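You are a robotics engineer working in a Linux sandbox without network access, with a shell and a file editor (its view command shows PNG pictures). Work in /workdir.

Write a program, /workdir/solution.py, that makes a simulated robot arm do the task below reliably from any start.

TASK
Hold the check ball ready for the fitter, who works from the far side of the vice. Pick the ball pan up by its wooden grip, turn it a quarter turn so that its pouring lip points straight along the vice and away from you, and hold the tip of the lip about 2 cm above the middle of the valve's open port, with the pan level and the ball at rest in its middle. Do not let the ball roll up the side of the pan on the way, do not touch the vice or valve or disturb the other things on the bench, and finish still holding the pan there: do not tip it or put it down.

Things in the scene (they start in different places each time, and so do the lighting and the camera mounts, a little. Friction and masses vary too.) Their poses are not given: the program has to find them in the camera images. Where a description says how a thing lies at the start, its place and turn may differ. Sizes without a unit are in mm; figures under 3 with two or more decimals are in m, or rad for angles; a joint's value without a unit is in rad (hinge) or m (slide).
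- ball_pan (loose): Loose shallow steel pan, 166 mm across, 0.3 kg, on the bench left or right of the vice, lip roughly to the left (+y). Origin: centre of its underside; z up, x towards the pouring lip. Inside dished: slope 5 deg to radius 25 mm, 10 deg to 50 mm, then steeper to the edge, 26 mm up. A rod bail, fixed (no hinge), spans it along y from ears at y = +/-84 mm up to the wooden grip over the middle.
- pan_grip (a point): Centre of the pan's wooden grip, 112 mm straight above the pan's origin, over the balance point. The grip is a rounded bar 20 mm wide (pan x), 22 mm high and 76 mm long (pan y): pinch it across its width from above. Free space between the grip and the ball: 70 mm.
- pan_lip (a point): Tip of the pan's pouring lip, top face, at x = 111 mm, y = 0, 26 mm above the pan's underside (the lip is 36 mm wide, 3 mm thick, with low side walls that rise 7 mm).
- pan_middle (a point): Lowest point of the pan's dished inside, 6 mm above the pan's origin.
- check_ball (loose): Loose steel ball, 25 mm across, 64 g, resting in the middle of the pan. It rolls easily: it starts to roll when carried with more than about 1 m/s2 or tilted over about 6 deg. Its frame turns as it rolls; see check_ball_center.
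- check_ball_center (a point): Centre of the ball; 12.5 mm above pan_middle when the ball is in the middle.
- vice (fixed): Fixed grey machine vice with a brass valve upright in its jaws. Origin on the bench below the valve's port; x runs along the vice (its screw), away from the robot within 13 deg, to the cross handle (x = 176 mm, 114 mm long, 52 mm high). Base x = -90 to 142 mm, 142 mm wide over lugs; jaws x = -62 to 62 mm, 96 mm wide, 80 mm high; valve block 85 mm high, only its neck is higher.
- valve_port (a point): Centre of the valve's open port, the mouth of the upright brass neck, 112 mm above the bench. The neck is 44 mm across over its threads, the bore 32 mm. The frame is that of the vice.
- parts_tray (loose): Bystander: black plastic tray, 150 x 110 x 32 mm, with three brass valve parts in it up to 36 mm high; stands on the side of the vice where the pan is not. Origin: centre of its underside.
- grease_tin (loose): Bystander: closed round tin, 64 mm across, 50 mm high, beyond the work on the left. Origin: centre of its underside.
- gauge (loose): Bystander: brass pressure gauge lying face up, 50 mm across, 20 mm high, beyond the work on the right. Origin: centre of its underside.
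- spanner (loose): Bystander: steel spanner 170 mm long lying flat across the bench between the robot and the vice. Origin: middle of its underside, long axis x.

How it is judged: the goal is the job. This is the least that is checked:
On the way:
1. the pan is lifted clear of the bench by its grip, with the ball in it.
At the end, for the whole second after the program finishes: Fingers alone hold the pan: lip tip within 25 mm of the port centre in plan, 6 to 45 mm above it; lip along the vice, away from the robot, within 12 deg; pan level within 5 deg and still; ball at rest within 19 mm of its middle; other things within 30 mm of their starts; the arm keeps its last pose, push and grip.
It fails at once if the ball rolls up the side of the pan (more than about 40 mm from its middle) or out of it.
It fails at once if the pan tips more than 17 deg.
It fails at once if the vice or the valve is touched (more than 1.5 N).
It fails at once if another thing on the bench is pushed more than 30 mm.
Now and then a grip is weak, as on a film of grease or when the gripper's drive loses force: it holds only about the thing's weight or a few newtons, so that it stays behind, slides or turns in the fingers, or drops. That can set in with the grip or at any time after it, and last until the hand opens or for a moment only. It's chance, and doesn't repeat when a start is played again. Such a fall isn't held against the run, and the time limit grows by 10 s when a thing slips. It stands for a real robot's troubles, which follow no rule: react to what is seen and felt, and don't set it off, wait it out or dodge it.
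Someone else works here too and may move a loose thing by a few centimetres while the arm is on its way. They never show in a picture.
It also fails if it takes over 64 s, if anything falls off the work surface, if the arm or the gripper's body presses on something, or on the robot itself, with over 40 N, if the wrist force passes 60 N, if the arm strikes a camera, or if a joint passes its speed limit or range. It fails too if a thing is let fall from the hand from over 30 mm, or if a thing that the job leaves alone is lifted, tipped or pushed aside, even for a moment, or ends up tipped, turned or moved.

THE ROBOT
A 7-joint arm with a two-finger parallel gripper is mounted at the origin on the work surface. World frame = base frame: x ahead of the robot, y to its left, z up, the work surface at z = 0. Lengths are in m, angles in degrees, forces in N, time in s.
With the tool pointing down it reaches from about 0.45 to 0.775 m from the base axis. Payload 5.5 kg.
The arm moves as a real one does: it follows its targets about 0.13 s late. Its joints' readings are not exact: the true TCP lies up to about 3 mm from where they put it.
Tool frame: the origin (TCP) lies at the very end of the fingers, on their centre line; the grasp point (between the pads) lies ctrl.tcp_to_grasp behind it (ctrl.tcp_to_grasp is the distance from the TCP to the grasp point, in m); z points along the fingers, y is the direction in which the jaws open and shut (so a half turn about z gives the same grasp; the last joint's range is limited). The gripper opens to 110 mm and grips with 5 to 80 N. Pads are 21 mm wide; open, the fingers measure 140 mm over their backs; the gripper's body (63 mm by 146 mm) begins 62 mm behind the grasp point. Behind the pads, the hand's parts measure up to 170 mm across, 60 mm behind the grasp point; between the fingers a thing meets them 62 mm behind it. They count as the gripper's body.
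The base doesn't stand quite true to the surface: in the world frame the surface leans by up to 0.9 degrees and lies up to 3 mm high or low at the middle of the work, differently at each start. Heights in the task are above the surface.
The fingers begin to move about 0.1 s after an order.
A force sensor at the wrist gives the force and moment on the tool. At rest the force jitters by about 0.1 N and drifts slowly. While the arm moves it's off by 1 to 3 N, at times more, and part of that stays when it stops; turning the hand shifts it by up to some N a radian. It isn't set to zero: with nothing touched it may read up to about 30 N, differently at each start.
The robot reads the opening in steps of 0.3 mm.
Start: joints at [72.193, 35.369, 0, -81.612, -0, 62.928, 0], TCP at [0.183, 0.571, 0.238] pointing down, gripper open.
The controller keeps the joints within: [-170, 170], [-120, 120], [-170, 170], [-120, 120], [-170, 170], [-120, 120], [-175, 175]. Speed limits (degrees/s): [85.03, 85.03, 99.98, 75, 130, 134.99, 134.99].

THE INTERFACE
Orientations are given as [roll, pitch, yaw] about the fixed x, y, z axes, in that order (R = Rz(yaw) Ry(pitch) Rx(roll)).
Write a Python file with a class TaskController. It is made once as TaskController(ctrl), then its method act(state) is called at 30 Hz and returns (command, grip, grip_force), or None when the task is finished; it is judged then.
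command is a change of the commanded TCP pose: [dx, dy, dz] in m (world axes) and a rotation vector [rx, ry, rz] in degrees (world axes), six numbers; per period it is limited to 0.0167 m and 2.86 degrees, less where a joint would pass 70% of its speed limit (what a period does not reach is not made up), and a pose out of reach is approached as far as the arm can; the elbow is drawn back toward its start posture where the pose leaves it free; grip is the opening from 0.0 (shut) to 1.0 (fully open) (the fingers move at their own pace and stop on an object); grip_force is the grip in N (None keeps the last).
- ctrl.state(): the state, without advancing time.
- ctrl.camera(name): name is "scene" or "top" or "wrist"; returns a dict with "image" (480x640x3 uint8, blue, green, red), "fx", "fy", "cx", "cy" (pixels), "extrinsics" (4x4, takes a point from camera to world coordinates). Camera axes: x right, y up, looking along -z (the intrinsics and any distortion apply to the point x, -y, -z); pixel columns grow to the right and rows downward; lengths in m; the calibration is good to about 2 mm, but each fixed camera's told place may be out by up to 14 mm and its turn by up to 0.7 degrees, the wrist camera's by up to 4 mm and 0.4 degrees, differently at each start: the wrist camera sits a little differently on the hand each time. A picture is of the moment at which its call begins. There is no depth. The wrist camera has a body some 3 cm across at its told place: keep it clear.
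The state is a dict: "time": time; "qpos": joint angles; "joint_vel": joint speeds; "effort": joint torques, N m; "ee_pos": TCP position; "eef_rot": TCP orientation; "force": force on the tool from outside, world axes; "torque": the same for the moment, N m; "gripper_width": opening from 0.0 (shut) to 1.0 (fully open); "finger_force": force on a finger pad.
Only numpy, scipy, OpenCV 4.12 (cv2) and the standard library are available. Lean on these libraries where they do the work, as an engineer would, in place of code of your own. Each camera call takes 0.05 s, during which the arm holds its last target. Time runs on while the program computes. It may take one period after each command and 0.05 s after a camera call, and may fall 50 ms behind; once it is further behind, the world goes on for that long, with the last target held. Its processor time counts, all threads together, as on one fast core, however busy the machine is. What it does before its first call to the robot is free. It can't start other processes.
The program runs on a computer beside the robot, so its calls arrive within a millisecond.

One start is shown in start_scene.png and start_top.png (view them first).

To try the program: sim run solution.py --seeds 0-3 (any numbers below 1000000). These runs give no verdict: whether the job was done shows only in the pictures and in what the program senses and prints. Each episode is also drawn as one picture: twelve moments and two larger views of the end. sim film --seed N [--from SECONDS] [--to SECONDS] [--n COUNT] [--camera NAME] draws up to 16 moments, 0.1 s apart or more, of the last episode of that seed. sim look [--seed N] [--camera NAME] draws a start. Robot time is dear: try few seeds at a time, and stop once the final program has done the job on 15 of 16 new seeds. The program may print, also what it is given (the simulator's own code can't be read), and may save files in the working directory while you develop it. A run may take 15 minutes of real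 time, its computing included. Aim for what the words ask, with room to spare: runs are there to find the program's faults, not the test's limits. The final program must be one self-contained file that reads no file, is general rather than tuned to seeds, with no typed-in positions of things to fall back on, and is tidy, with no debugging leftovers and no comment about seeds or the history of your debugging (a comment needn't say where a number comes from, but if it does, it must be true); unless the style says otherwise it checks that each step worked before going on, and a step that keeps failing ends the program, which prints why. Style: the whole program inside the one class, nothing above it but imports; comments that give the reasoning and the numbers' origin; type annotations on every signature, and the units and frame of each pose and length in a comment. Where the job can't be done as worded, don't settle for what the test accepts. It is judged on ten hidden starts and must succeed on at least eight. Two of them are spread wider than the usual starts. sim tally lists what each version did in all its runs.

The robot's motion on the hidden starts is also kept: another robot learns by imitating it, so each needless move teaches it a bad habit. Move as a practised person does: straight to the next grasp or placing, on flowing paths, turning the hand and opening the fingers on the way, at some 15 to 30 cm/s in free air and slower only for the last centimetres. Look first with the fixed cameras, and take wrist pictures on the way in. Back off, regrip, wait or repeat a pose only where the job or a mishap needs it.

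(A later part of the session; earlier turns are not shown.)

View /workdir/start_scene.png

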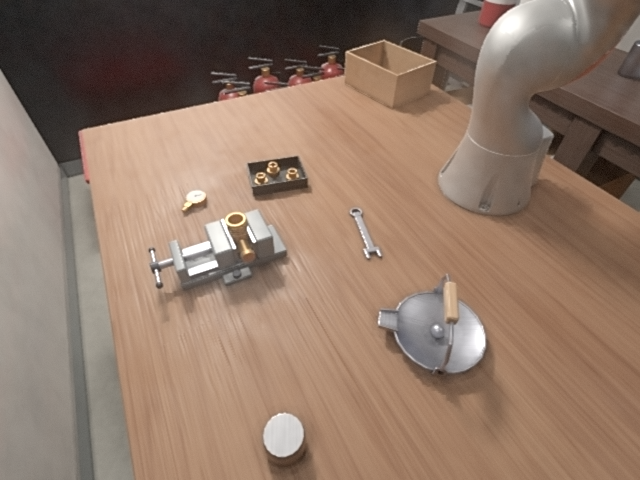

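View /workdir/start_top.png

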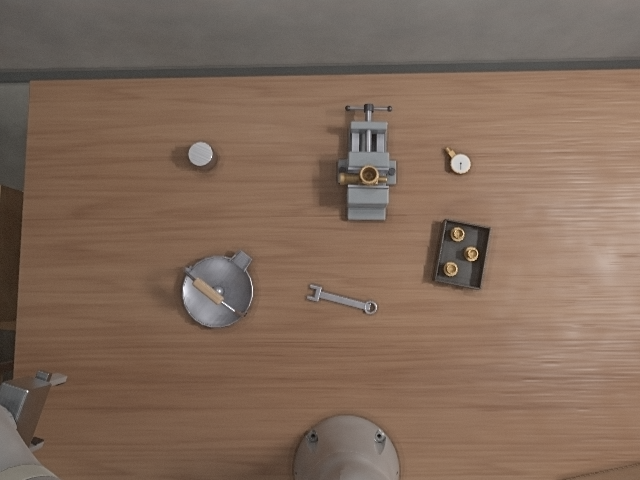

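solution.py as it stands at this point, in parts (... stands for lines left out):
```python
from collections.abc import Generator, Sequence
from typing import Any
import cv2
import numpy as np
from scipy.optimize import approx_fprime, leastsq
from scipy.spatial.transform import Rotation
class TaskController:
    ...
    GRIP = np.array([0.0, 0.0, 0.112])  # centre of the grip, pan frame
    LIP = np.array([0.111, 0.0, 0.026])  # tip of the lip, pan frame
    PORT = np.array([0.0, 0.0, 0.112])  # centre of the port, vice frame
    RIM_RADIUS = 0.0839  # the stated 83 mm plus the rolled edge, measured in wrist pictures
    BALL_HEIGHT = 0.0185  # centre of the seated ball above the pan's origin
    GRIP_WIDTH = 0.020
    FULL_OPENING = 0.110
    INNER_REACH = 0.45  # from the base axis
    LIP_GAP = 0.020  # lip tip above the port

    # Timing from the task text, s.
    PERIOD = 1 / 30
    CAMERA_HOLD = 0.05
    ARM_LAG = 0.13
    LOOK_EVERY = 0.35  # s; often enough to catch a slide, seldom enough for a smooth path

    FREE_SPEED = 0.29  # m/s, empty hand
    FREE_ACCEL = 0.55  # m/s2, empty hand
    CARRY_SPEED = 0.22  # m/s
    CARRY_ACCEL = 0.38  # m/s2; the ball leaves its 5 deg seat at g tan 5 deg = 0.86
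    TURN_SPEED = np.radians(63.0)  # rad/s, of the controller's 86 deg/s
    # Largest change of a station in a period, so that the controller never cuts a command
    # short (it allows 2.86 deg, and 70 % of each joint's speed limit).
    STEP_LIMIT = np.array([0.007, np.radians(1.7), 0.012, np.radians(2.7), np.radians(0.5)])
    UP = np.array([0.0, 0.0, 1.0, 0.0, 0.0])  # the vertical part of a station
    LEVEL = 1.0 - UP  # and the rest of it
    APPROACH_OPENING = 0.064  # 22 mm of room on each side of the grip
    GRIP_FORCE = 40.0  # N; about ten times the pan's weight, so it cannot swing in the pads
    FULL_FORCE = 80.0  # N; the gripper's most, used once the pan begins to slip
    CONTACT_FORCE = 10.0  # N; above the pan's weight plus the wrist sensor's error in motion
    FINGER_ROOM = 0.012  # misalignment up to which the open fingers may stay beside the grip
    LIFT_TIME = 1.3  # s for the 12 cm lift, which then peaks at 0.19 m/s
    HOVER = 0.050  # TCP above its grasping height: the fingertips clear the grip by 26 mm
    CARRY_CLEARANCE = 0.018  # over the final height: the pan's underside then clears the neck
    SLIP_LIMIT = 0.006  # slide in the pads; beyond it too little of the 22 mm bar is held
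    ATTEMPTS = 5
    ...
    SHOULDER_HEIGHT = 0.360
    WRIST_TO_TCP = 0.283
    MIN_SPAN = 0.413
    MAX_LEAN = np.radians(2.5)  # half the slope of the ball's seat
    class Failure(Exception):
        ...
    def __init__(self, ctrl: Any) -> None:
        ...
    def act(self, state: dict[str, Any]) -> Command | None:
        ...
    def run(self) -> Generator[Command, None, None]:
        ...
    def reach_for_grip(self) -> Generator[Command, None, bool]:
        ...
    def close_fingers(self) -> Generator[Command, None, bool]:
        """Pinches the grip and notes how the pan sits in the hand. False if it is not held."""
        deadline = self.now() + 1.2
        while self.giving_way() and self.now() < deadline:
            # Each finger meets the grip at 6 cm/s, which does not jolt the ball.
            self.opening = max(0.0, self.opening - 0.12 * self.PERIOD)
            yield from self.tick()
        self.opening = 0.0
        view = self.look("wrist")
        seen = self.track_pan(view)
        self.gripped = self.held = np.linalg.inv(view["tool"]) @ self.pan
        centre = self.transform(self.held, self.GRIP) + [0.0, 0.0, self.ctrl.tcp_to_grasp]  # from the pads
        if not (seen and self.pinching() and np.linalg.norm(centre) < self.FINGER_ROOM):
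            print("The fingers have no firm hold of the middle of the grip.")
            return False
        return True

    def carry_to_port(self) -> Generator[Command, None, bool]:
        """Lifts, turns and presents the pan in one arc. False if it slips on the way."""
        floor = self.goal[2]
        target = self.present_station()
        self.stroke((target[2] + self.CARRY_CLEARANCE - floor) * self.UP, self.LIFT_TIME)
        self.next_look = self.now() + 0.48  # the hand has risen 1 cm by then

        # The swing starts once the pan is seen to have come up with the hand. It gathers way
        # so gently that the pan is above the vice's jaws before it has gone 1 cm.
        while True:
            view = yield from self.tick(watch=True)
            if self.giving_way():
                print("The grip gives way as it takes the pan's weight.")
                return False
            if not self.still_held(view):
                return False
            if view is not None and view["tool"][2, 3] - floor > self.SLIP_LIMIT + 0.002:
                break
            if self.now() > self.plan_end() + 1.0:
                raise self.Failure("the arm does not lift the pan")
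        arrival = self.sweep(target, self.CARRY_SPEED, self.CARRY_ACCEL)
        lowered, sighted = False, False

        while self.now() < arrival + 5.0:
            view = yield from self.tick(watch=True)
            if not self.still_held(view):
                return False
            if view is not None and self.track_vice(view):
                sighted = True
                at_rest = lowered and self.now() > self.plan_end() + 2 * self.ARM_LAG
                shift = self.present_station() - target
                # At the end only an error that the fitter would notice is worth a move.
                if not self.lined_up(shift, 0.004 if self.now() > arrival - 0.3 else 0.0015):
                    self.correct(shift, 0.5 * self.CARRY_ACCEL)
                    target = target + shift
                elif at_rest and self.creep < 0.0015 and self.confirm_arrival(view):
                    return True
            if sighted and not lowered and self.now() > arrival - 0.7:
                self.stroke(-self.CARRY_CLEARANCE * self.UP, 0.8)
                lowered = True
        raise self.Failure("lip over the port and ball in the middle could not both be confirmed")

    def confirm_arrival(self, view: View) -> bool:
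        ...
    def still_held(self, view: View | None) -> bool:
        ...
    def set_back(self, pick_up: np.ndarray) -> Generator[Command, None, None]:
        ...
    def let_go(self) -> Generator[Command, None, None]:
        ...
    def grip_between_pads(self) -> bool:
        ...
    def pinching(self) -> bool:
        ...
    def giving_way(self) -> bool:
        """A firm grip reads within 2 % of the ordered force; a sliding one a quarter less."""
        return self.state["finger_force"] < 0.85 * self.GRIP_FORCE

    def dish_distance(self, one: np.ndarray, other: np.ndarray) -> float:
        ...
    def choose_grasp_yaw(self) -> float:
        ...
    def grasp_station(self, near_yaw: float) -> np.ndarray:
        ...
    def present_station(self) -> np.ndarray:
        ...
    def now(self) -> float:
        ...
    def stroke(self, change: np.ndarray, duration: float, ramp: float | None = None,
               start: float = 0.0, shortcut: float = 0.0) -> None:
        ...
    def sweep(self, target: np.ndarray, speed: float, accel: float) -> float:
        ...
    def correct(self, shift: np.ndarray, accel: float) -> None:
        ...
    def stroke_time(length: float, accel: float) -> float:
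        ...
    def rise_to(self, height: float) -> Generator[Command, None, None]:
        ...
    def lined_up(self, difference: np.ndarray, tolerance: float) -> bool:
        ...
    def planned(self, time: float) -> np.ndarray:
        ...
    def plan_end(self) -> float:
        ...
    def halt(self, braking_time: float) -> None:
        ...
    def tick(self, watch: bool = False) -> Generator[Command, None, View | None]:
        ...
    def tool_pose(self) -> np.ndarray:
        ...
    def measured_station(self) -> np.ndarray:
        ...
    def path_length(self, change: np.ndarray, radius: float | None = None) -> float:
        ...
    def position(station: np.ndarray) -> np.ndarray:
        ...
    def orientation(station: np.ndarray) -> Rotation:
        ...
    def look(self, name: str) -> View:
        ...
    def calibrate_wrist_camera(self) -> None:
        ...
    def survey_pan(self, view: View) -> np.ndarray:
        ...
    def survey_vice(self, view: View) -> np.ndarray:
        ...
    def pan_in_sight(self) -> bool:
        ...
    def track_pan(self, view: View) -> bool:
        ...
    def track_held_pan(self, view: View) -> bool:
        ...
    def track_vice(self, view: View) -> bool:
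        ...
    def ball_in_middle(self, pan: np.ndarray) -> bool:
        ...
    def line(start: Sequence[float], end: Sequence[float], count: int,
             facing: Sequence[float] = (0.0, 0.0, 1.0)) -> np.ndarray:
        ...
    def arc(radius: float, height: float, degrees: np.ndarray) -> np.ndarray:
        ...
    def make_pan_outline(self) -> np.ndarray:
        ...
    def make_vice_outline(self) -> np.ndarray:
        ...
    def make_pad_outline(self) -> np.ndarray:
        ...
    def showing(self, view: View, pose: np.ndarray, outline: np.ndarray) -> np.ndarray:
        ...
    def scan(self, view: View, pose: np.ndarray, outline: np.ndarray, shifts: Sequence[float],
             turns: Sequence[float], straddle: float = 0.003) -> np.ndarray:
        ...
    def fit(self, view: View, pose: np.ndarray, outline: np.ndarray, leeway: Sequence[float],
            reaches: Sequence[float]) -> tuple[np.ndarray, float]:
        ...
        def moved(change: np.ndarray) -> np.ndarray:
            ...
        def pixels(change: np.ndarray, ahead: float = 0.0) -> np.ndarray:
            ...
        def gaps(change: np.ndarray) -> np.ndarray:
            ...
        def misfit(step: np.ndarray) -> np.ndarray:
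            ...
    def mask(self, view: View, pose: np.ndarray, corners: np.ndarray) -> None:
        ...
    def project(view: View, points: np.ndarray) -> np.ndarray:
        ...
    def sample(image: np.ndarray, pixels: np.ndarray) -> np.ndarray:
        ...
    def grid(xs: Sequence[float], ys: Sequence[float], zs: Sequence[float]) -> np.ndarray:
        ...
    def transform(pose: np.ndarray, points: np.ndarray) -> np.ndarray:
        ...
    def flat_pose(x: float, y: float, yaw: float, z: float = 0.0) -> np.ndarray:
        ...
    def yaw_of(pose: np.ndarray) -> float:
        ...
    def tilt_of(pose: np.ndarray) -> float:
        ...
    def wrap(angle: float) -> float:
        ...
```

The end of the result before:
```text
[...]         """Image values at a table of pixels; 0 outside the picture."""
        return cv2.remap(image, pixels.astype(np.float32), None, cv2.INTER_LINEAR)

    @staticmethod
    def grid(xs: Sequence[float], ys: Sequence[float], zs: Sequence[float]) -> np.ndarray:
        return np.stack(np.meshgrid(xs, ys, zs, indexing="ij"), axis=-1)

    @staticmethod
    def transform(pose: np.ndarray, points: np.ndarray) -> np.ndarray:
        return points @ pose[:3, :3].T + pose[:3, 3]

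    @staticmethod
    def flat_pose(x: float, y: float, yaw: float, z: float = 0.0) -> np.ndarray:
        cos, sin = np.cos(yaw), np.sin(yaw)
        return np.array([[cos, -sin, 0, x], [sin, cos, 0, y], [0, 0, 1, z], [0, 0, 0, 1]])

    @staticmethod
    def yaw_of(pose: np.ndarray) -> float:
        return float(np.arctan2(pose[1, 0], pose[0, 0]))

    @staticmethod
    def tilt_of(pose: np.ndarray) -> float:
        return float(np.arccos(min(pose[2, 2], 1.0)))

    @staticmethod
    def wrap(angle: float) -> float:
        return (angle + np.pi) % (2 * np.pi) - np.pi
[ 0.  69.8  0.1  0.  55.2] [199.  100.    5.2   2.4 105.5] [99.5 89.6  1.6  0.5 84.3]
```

```bash
cd /workdir; python3 - <<'E'
s=open('solution.py').read()
def rep(a,b,n=1):
    global s
    assert s.count(a)==n,(s.count(a),a); s=s.replace(a,b)
rep('''    LOOK_EVERY = 0.35  # s; often enough to catch a slide, seldom enough for a smooth path

''','''
    LOOK_EVERY = 0.35  # s; often enough to catch a slide, seldom enough for a smooth path
''')
rep("a sliding one a quarter less","a sliding one 25 to 50 % less")
rep("has risen 1 cm by then","has risen over 1 cm by then")
rep("    FREE_SPEED = 0.29","    FREE_SPEED = 0.28")
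rep('''        centre = self.transform(self.held, self.GRIP) + [0.0, 0.0, self.ctrl.tcp_to_grasp]  # from the pads
''','''        # Centre of the grip, from the grasp point, tool frame.
        centre = self.transform(self.held, self.GRIP) + [0.0, 0.0, self.ctrl.tcp_to_grasp]
''')
open('solution.py','w').write(s)
E
sed -n 288,580p solution.py; sim run solution.py --seeds 1000-1003
```

```text
        # From full carrying speed, 0.6 s of braking stays below the ball's limit.
        moving = not self.lined_up((self.sent - pick_up) * self.LEVEL, 0.005)
        self.halt(0.6 if moving else 0.15)
        braked, planned, touchdown = self.plan_end(), False, 0.0
        if not self.lined_up((self.sent - pick_up) * self.LEVEL, 0.03):
            # The way back may cross the neck, and the pan may hang lower than it did.
            rise = max(0.0, self.present_station()[2] + self.CARRY_CLEARANCE - self.goal[2])
            self.correct(rise * self.UP, self.CARRY_ACCEL)
        free_force = self.state["force"][2]
        last_held = self.tool_pose() @ self.held

        while self.grip_between_pads():
            last_held = self.tool_pose() @ self.held
            if (last_held[2, 3] - self.pan[2, 3] < 0.003
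                    or self.state["force"][2] - free_force > self.CONTACT_FORCE
                    or (planned and self.now() > self.plan_end() + 2 * self.ARM_LAG)):
                self.halt(0.1)
                break
            if not planned and self.now() > braked - 0.1:
                # The carry in reverse. It stops 1 mm short, since a pan pressed onto the
                # bench by a grip that has recovered would take the full force of the arm.
                arrival = self.sweep(pick_up, self.CARRY_SPEED, self.CARRY_ACCEL)
                touchdown = self.pan[2, 3] + self.held[2, 3] + 0.001  # height of the TCP
                drop = self.goal[2] - touchdown
                self.stroke(-drop * self.UP, self.stroke_time(drop, self.CARRY_ACCEL),
                            start=arrival - 0.7)
                planned = True
            view = yield from self.tick(watch=True)
            if view is not None and self.track_held_pan(view) and planned:
                sag = self.pan[2, 3] + self.held[2, 3] + 0.001 - touchdown
                self.correct(sag * self.UP, self.CARRY_ACCEL)
                touchdown += sag
        else:
            print("The pan has left the fingers.")
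            self.halt(0.3 if moving else 0.15)
        self.pan = self.flat_pose(*last_held[:2, 3], self.yaw_of(last_held), self.pan[2, 3])

    def let_go(self) -> Generator[Command, None, None]:
        """Opens the hand and, coming no lower, makes sure that the pan stands on the bench."""
        self.opening = self.APPROACH_OPENING
        self.next_look = self.now() + 0.3  # the fingers are open and a fall is over by then
        while self.now() < self.plan_end():
            yield from self.tick()
        over_pan = self.grasp_station(self.goal[3])
        if (self.goal[2] > over_pan[2] + self.HOVER
                and not self.lined_up((over_pan - self.goal) * self.LEVEL, self.FINGER_ROOM)):
            self.sweep(over_pan, self.FREE_SPEED, self.FREE_ACCEL)
        deadline = max(self.now(), self.plan_end()) + 2.0
        while self.now() < deadline:
            view = yield from self.tick(watch=True)
            if view is not None and self.track_pan(view):
                return
        raise self.Failure("after the slip the pan is not standing level on the bench")

    def grip_between_pads(self) -> bool:
        return abs(self.state["gripper_width"] * self.FULL_OPENING - self.GRIP_WIDTH) < 0.004

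    def pinching(self) -> bool:
        return self.grip_between_pads() and self.state["finger_force"] > 0.4 * self.GRIP_FORCE

    def giving_way(self) -> bool:
        """A firm grip reads within 2 % of the ordered force; a sliding one 25 to 50 % less."""
        return self.state["finger_force"] < 0.85 * self.GRIP_FORCE

    def dish_distance(self, one: np.ndarray, other: np.ndarray) -> float:
        """How far apart two pan poses put the centre of the rim, which is what the camera
        measures best. Swinging 4 deg in the pads moves it as much as sliding 6 mm."""
        centre = self.LIP * [0, 0, 1]
        return float(np.linalg.norm(self.transform(one, centre) - self.transform(other, centre)))

    # ------------------------------------------------------------------ where the hand goes

    def choose_grasp_yaw(self) -> float:
        """Of the two ways to pinch the grip, the one with less turning and joint 7 in mid range."""
        turn = self.wrap(self.yaw_of(self.pan) - self.yaw_of(self.vice))
        options = []
        # With the tool pointing down, joint 7 is near (azimuth - tool yaw - 180 deg), so the
        # hand can end across the vice at a yaw of -90 or -270 deg.
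        for across in (-0.5 * np.pi, -1.5 * np.pi):
            for way_round in (turn, turn - np.copysign(2 * np.pi, turn)):
                yaw = self.yaw_of(self.vice) + across + way_round
                joint_7 = np.arctan2(self.pan[1, 3], self.pan[0, 3]) - yaw - np.pi
                # Turning with the pan counts most. These weights keep joint 7 within 140 deg.
                cost = abs(joint_7) + 0.8 * abs(yaw - self.goal[3]) + 2 * abs(way_round)
                options.append((cost, yaw))
        return min(options)[1]

    def grasp_station(self, near_yaw: float) -> np.ndarray:
        """Station with the pads centred on the grip and the jaws across it."""
        x, y, z = self.transform(self.pan, self.GRIP)
        yaw = near_yaw + self.wrap(2 * (self.yaw_of(self.pan) + np.pi / 2 - near_yaw)) / 2
        return np.array([np.hypot(x, y), np.arctan2(y, x), z - self.ctrl.tcp_to_grasp, yaw, 0.0])

    def present_station(self) -> np.ndarray:
        """Station that puts the lip of the pan, as it is now held, over the port."""
        lip = self.transform(self.held, self.LIP)  # tool frame
        wanted = self.transform(self.vice, self.PORT) + [0.0, 0.0, self.LIP_GAP]  # world frame
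        # The tool is upside down, so the pan's yaw in it counts backwards. Of the yaws a full
        # turn apart, the one that keeps joint 7 near its middle is meant.
        yaw = -np.pi + self.wrap(self.yaw_of(self.vice) + self.yaw_of(self.held) + np.pi)
        azimuth = np.arctan2(wanted[1], wanted[0])
        # A vice very near the base would fold the elbow past its stop. Leaning the hand
        # outwards about the lip gains 7 mm a degree; it is used only as far as needed.
        for lean in np.linspace(0.0, self.MAX_LEAN, 26):
            turn = self.orientation(np.array([0.0, azimuth, 0.0, yaw, lean]))
            x, y, z = wanted - turn.apply(lip)
            wrist = [x, y, z - self.SHOULDER_HEIGHT] + turn.apply([0.0, 0.0, -self.WRIST_TO_TCP])
            lacking = self.MIN_SPAN - np.linalg.norm(wrist)
            if lacking <= 0.0:
                break
        return np.array([np.hypot(x, y) + max(lacking, 0.0), np.arctan2(y, x), z, yaw, lean])

    # ------------------------------------------------------------------ motion

    def now(self) -> float:
        return self.ctrl.state()["time"]

    def stroke(self, change: np.ndarray, duration: float, ramp: float | None = None,
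               start: float = 0.0, shortcut: float = 0.0) -> None:
        """Adds a smooth change of station to the plan, from `start` (s) or from now.

        `shortcut` is how far inside the arc round the base it passes at halfway.
        """
        self.strokes.append((max(start, self.now()), duration, ramp or duration / 2, change, shortcut))
        self.goal = self.goal + change

    def sweep(self, target: np.ndarray, speed: float, accel: float) -> float:
        """Plans the level part of a move to a station; returns the time of arrival."""
        change = (target - self.goal) * self.LEVEL
        # Along the straight chord, as far as that stays outside the arm's inner reach.
        halfway = self.goal[0] + change[0] / 2
        shortcut = max(0.0, halfway - max(halfway * np.cos(change[1] / 2), self.INNER_REACH))
        length = self.path_length(change, max(target[0], self.goal[0]) - shortcut / 2)
        # `cruise` is the time the move would take at its top speed. A ramp's steepest
        # acceleration is 1.5 times its mean.
        cruise = max(length / speed, abs(change[3]) / self.TURN_SPEED,
                     abs(change[3] - change[1]) / self.TURN_SPEED,
                     np.sqrt(1.5 * length / accel), 0.2)
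        ramp = min(cruise, max(1.5 * length / cruise / accel, 0.7))
        self.stroke(change, cruise + ramp, ramp, shortcut=shortcut)
        return self.now() + cruise + ramp

    def correct(self, shift: np.ndarray, accel: float) -> None:
        """Blends a small change of station in without passing `accel` (m/s2)."""
        self.stroke(shift, max(self.stroke_time(self.path_length(shift), accel),
                               2 * abs(shift[3]) / self.TURN_SPEED))

    @staticmethod
    def stroke_time(length: float, accel: float) -> float:
        """Duration (s) of a plain stroke, whose peak acceleration is 6 length / duration^2."""
        return max(0.35, np.sqrt(6 * abs(length) / accel))

    def rise_to(self, height: float) -> Generator[Command, None, None]:
        """Takes the TCP up to at least a height, and returns shortly before it is there."""
        rise = height - self.goal[2]
        if rise > 0.001:
            self.stroke(rise * self.UP, self.stroke_time(rise, self.FREE_ACCEL))
            while self.now() < self.plan_end() - 0.15:
                yield from self.tick()

    def lined_up(self, difference: np.ndarray, tolerance: float) -> bool:
        """Whether a difference of stations is within a length; a turn counts by how far it
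        moves a point 8 cm out, such as the pan's rim."""
        return max(self.path_length(difference), 0.08 * abs(difference[3])) < tolerance

    def planned(self, time: float) -> np.ndarray:
        """Station that the plan gives for a time."""
        station = self.goal.copy()
        for start, duration, ramp, change, shortcut in self.strokes:
            if time < start + duration:
                # Speed rises and falls along smoothsteps; `run` is their integral.
                since = np.array([time - start, time - start - duration + ramp])
                u = np.clip(since / ramp, 0.0, 1.0)
                run = ramp * (u**3 - u**4 / 2) + np.maximum(since - ramp, 0.0)
                done = (run[0] - run[1]) / (duration - ramp)
                station -= change * (1.0 - done)
                station[0] -= shortcut * 4 * done * (1.0 - done)
        return station

    def plan_end(self) -> float:
        return max((start + duration for start, duration, *_ in self.strokes), default=0.0)

    def halt(self, braking_time: float) -> None:
        """Drops the plan and brakes smoothly from the present speed."""
        now = self.now()
        here = self.planned(now)
        speed = (self.planned(now + 0.01) - here) / 0.01
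        # Braking is the second half of a stroke whose top speed is the present one.
        self.strokes = [(now - braking_time, 2 * braking_time, braking_time, speed * braking_time, 0.0)]
        self.goal = here + speed * braking_time / 2

    def tick(self, watch: bool = False) -> Generator[Command, None, View | None]:
        """Sends one period of the plan. With `watch`, returns a wrist picture when one is due."""
        time = self.now() + self.PERIOD
        look = watch and time >= self.next_look
        # The target stands still during a camera call; leading by half of that time
        # beforehand keeps the arm's speed nearly even.
        step = self.planned(time + (self.CAMERA_HOLD / 2 if look else 0.0)) - self.sent
        # Travel and turn are limited apart, so that a fast turn does not make the travel uneven.
        step[:3] /= max(*(np.abs(step[:3]) / self.STEP_LIMIT[:3]), self.path_length(step) / 0.016, 1.0)
        step[3] = step[1] + np.clip(step[3] - step[1], -self.STEP_LIMIT[3], self.STEP_LIMIT[3])  # joint 7
        step = np.clip(step, -self.STEP_LIMIT, self.STEP_LIMIT)
        before, self.sent = self.sent, self.sent + step
        move = self.position(self.sent) - self.position(before)
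        turn = (self.orientation(self.sent) * self.orientation(before).inv()).as_rotvec(degrees=True)
        yield [*move, *turn], self.opening / self.FULL_OPENING, self.force
        if not look:
            return None
        self.next_look = time + self.LOOK_EVERY
        return self.look("wrist")

    def tool_pose(self) -> np.ndarray:
        tool = np.eye(4)
        tool[:3, :3] = Rotation.from_euler("xyz", self.state["eef_rot"], degrees=True).as_matrix()
        tool[:3, 3] = self.state["ee_pos"]
        return tool

    def measured_station(self) -> np.ndarray:
        """Station of the real TCP, taken as upright, with its yaw in (-360, 0] deg."""
        x, y, z = self.state["ee_pos"]
        yaw = -np.pi + self.wrap(np.radians(self.state["eef_rot"][2]) + np.pi)
        return np.array([np.hypot(x, y), np.arctan2(y, x), z, yaw, 0.0])

    def path_length(self, change: np.ndarray, radius: float | None = None) -> float:
        """Distance the TCP covers in a change of station."""
        return float(np.linalg.norm([change[0], change[1] * (radius or self.sent[0]), change[2]]))

    @staticmethod
    def position(station: np.ndarray) -> np.ndarray:
        radius, azimuth, height = station[:3]
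        return np.array([radius * np.cos(azimuth), radius * np.sin(azimuth), height])

    @staticmethod
    def orientation(station: np.ndarray) -> Rotation:
        _, azimuth, _, yaw, lean = station
        leaning = Rotation.from_rotvec([-lean * np.sin(azimuth), lean * np.cos(azimuth), 0.0])
        return leaning * Rotation.from_euler("xyz", [np.pi, 0.0, yaw])

    # ------------------------------------------------------------------ finding things

    def look(self, name: str) -> View:
        """Takes a picture and adds the maps that the searches work on."""
        view = dict(self.ctrl.camera(name))
        blue, _, red = cv2.split(view["image"].astype(np.float32))
        # Bench, grip and brass are reddish and steel is neutral. "warmth" is about 0.2 on wood
        # and 0 on steel in any light. "contrast" is near 0 on wood and high on steel, and
        # being linear it does not shift a blurred edge.
        view["warmth"] = (red - blue) / (red + blue + 10.0)
        view["contrast"] = blue - 0.62 * red
        view["clear"] = np.ones(red.shape, np.float32)  # 0 where something is in the way
        if name == "wrist":
            view["tool"] = view["extrinsics"] @ np.linalg.inv(self.told_mount)
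            view["extrinsics"] = view["tool"] @ self.mount
            inner = self.state["gripper_width"] * self.FULL_OPENING / 2
            # Tool frame: the two fingers, 15 mm thick, and the end of the gripper's body.
            for sides in ([inner, inner + 0.017], [-inner, -inner - 0.017]):
                self.mask(view, view["tool"], self.grid([-0.011, 0.011], sides, [0.0, -0.075]))
            self.mask(view, view["tool"], self.grid([-0.021, 0.05], [-0.1, 0.1], [-0.074]))
        return view

    def calibrate_wrist_camera(self) -> None:
        """Corrects the camera's told place on the hand from where the open pads appear."""
        tool = self.tool_pose()
        view = dict(self.ctrl.camera("wrist"))
        self.told_mount = self.mount = np.linalg.inv(tool) @ view["extrinsics"]
        view["contrast"] = view["image"][..., 2].astype(np.float32)  # red: bench high, pads low
        view["clear"] = np.ones_like(view["contrast"])
        seen, support = self.fit(view, tool, self.pad_outline, [0.004] * 3 + [1e-5] * 3, (14, 5, 2.5))
        # The told place is good to 4 mm and 0.4 deg; a larger correction is a false match.
        if support > 0.6 and np.linalg.norm(seen[:3, 3] - tool[:3, 3]) < 0.008:
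            self.mount = np.linalg.inv(seen) @ view["extrinsics"]

    def survey_pan(self, view: View) -> np.ndarray:
        """Pose of the pan from a fixed camera: a grey disc on wood, then its lip and grip."""
        # World frame: all of the bench that the arm can reach, in 3 mm cells at rim height.
        cells = self.grid(np.arange(0.15, 0.93, 0.003), np.arange(-0.69, 0.69, 0.003), [self.LIP[2]])[:, :, 0]
        plan = self.sample(np.clip(view["warmth"], 0.03, 0.15), self.project(view, cells))
        span = np.arange(-34, 35) * 0.003
        wood = np.hypot(*np.meshgrid(span, span)) > self.RIM_RADIUS
        score = cv2.matchTemplate(plan, wood.astype(np.float32), cv2.TM_CCOEFF_NORMED)
        i, j = np.unravel_index(score.argmax(), score.shape)
        pose = self.flat_pose(*cells[i + 34, j + 34, :2], 0.0)
        pose = self.scan(view, pose, self.pan_outline, [0.0], np.radians(np.arange(-180, 180, 2)))
        pose, support = self.fit(view, pose, self.pan_outline, [0.01, 0.01, 1e-4, 1e-5, 1e-5, 0.1], (3, 2))
        if score.max() < 0.6 or support < 0.4:
            raise self.Failure("the pan is not to be seen standing on the bench")
        return pose

    def survey_vice(self, view: View) -> np.ndarray:
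        """Pose of the vice from the top camera: a grey bar with a brass band across it."""
        # World frame, 3 mm cells at about the height of the jaws.
        cells = self.grid(np.arange(0.27, 1.02, 0.003), np.arange(-0.42, 0.42, 0.003), [0.07])[:, :, 0]
        plan = self.sample(np.clip(view["warmth"], 0.0, 0.2), self.project(view, cells))
seed 1000: ran (10.97 s)
  peaks (forces smoothed over 0.04 s; joint_speed as a share of its limit): {'wrist_N': 6.76, 'joint_speed': 0.49}
  printed:
    Holding: lip 2.0 mm from the port's axis and 21.7 mm above it, 0.8 deg off the vice, pan 0.1 deg off level.
seed 1001: ran (10.8 s)
  peaks (forces smoothed over 0.04 s; joint_speed as a share of its limit): {'wrist_N': 5.86, 'joint_speed': 0.35}
  printed:
    Holding: lip 1.0 mm from the port's axis and 20.7 mm above it, 0.1 deg off the vice, pan 0.3 deg off level.
seed 1002: ran (8.77 s)
  peaks (forces smoothed over 0.04 s; joint_speed as a share of its limit): {'wrist_N': 5.29, 'joint_speed': 0.34}
  printed:
    Holding: lip 2.9 mm from the port's axis and 20.7 mm above it, -0.2 deg off the vice, pan 0.3 deg off level.
seed 1003: ran (8.98 s)
  peaks (forces smoothed over 0.04 s; joint_speed as a share of its limit): {'wrist_N': 6.64, 'joint_speed': 0.4}
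  printed:
    Holding: lip 0.6 mm from the port's axis and 19.4 mm above it, 0.4 deg off the vice, pan 0.2 deg off level.
seed 1000 drawn, picture: /workdir/pics/film_20_1000.png
seed 1001 drawn, picture: /workdir/pics/film_20_1001.png
seed 1002 drawn, picture: /workdir/pics/film_20_1002.png
seed 1003 drawn, picture: /workdir/pics/film_20_1003.png
4 run
```

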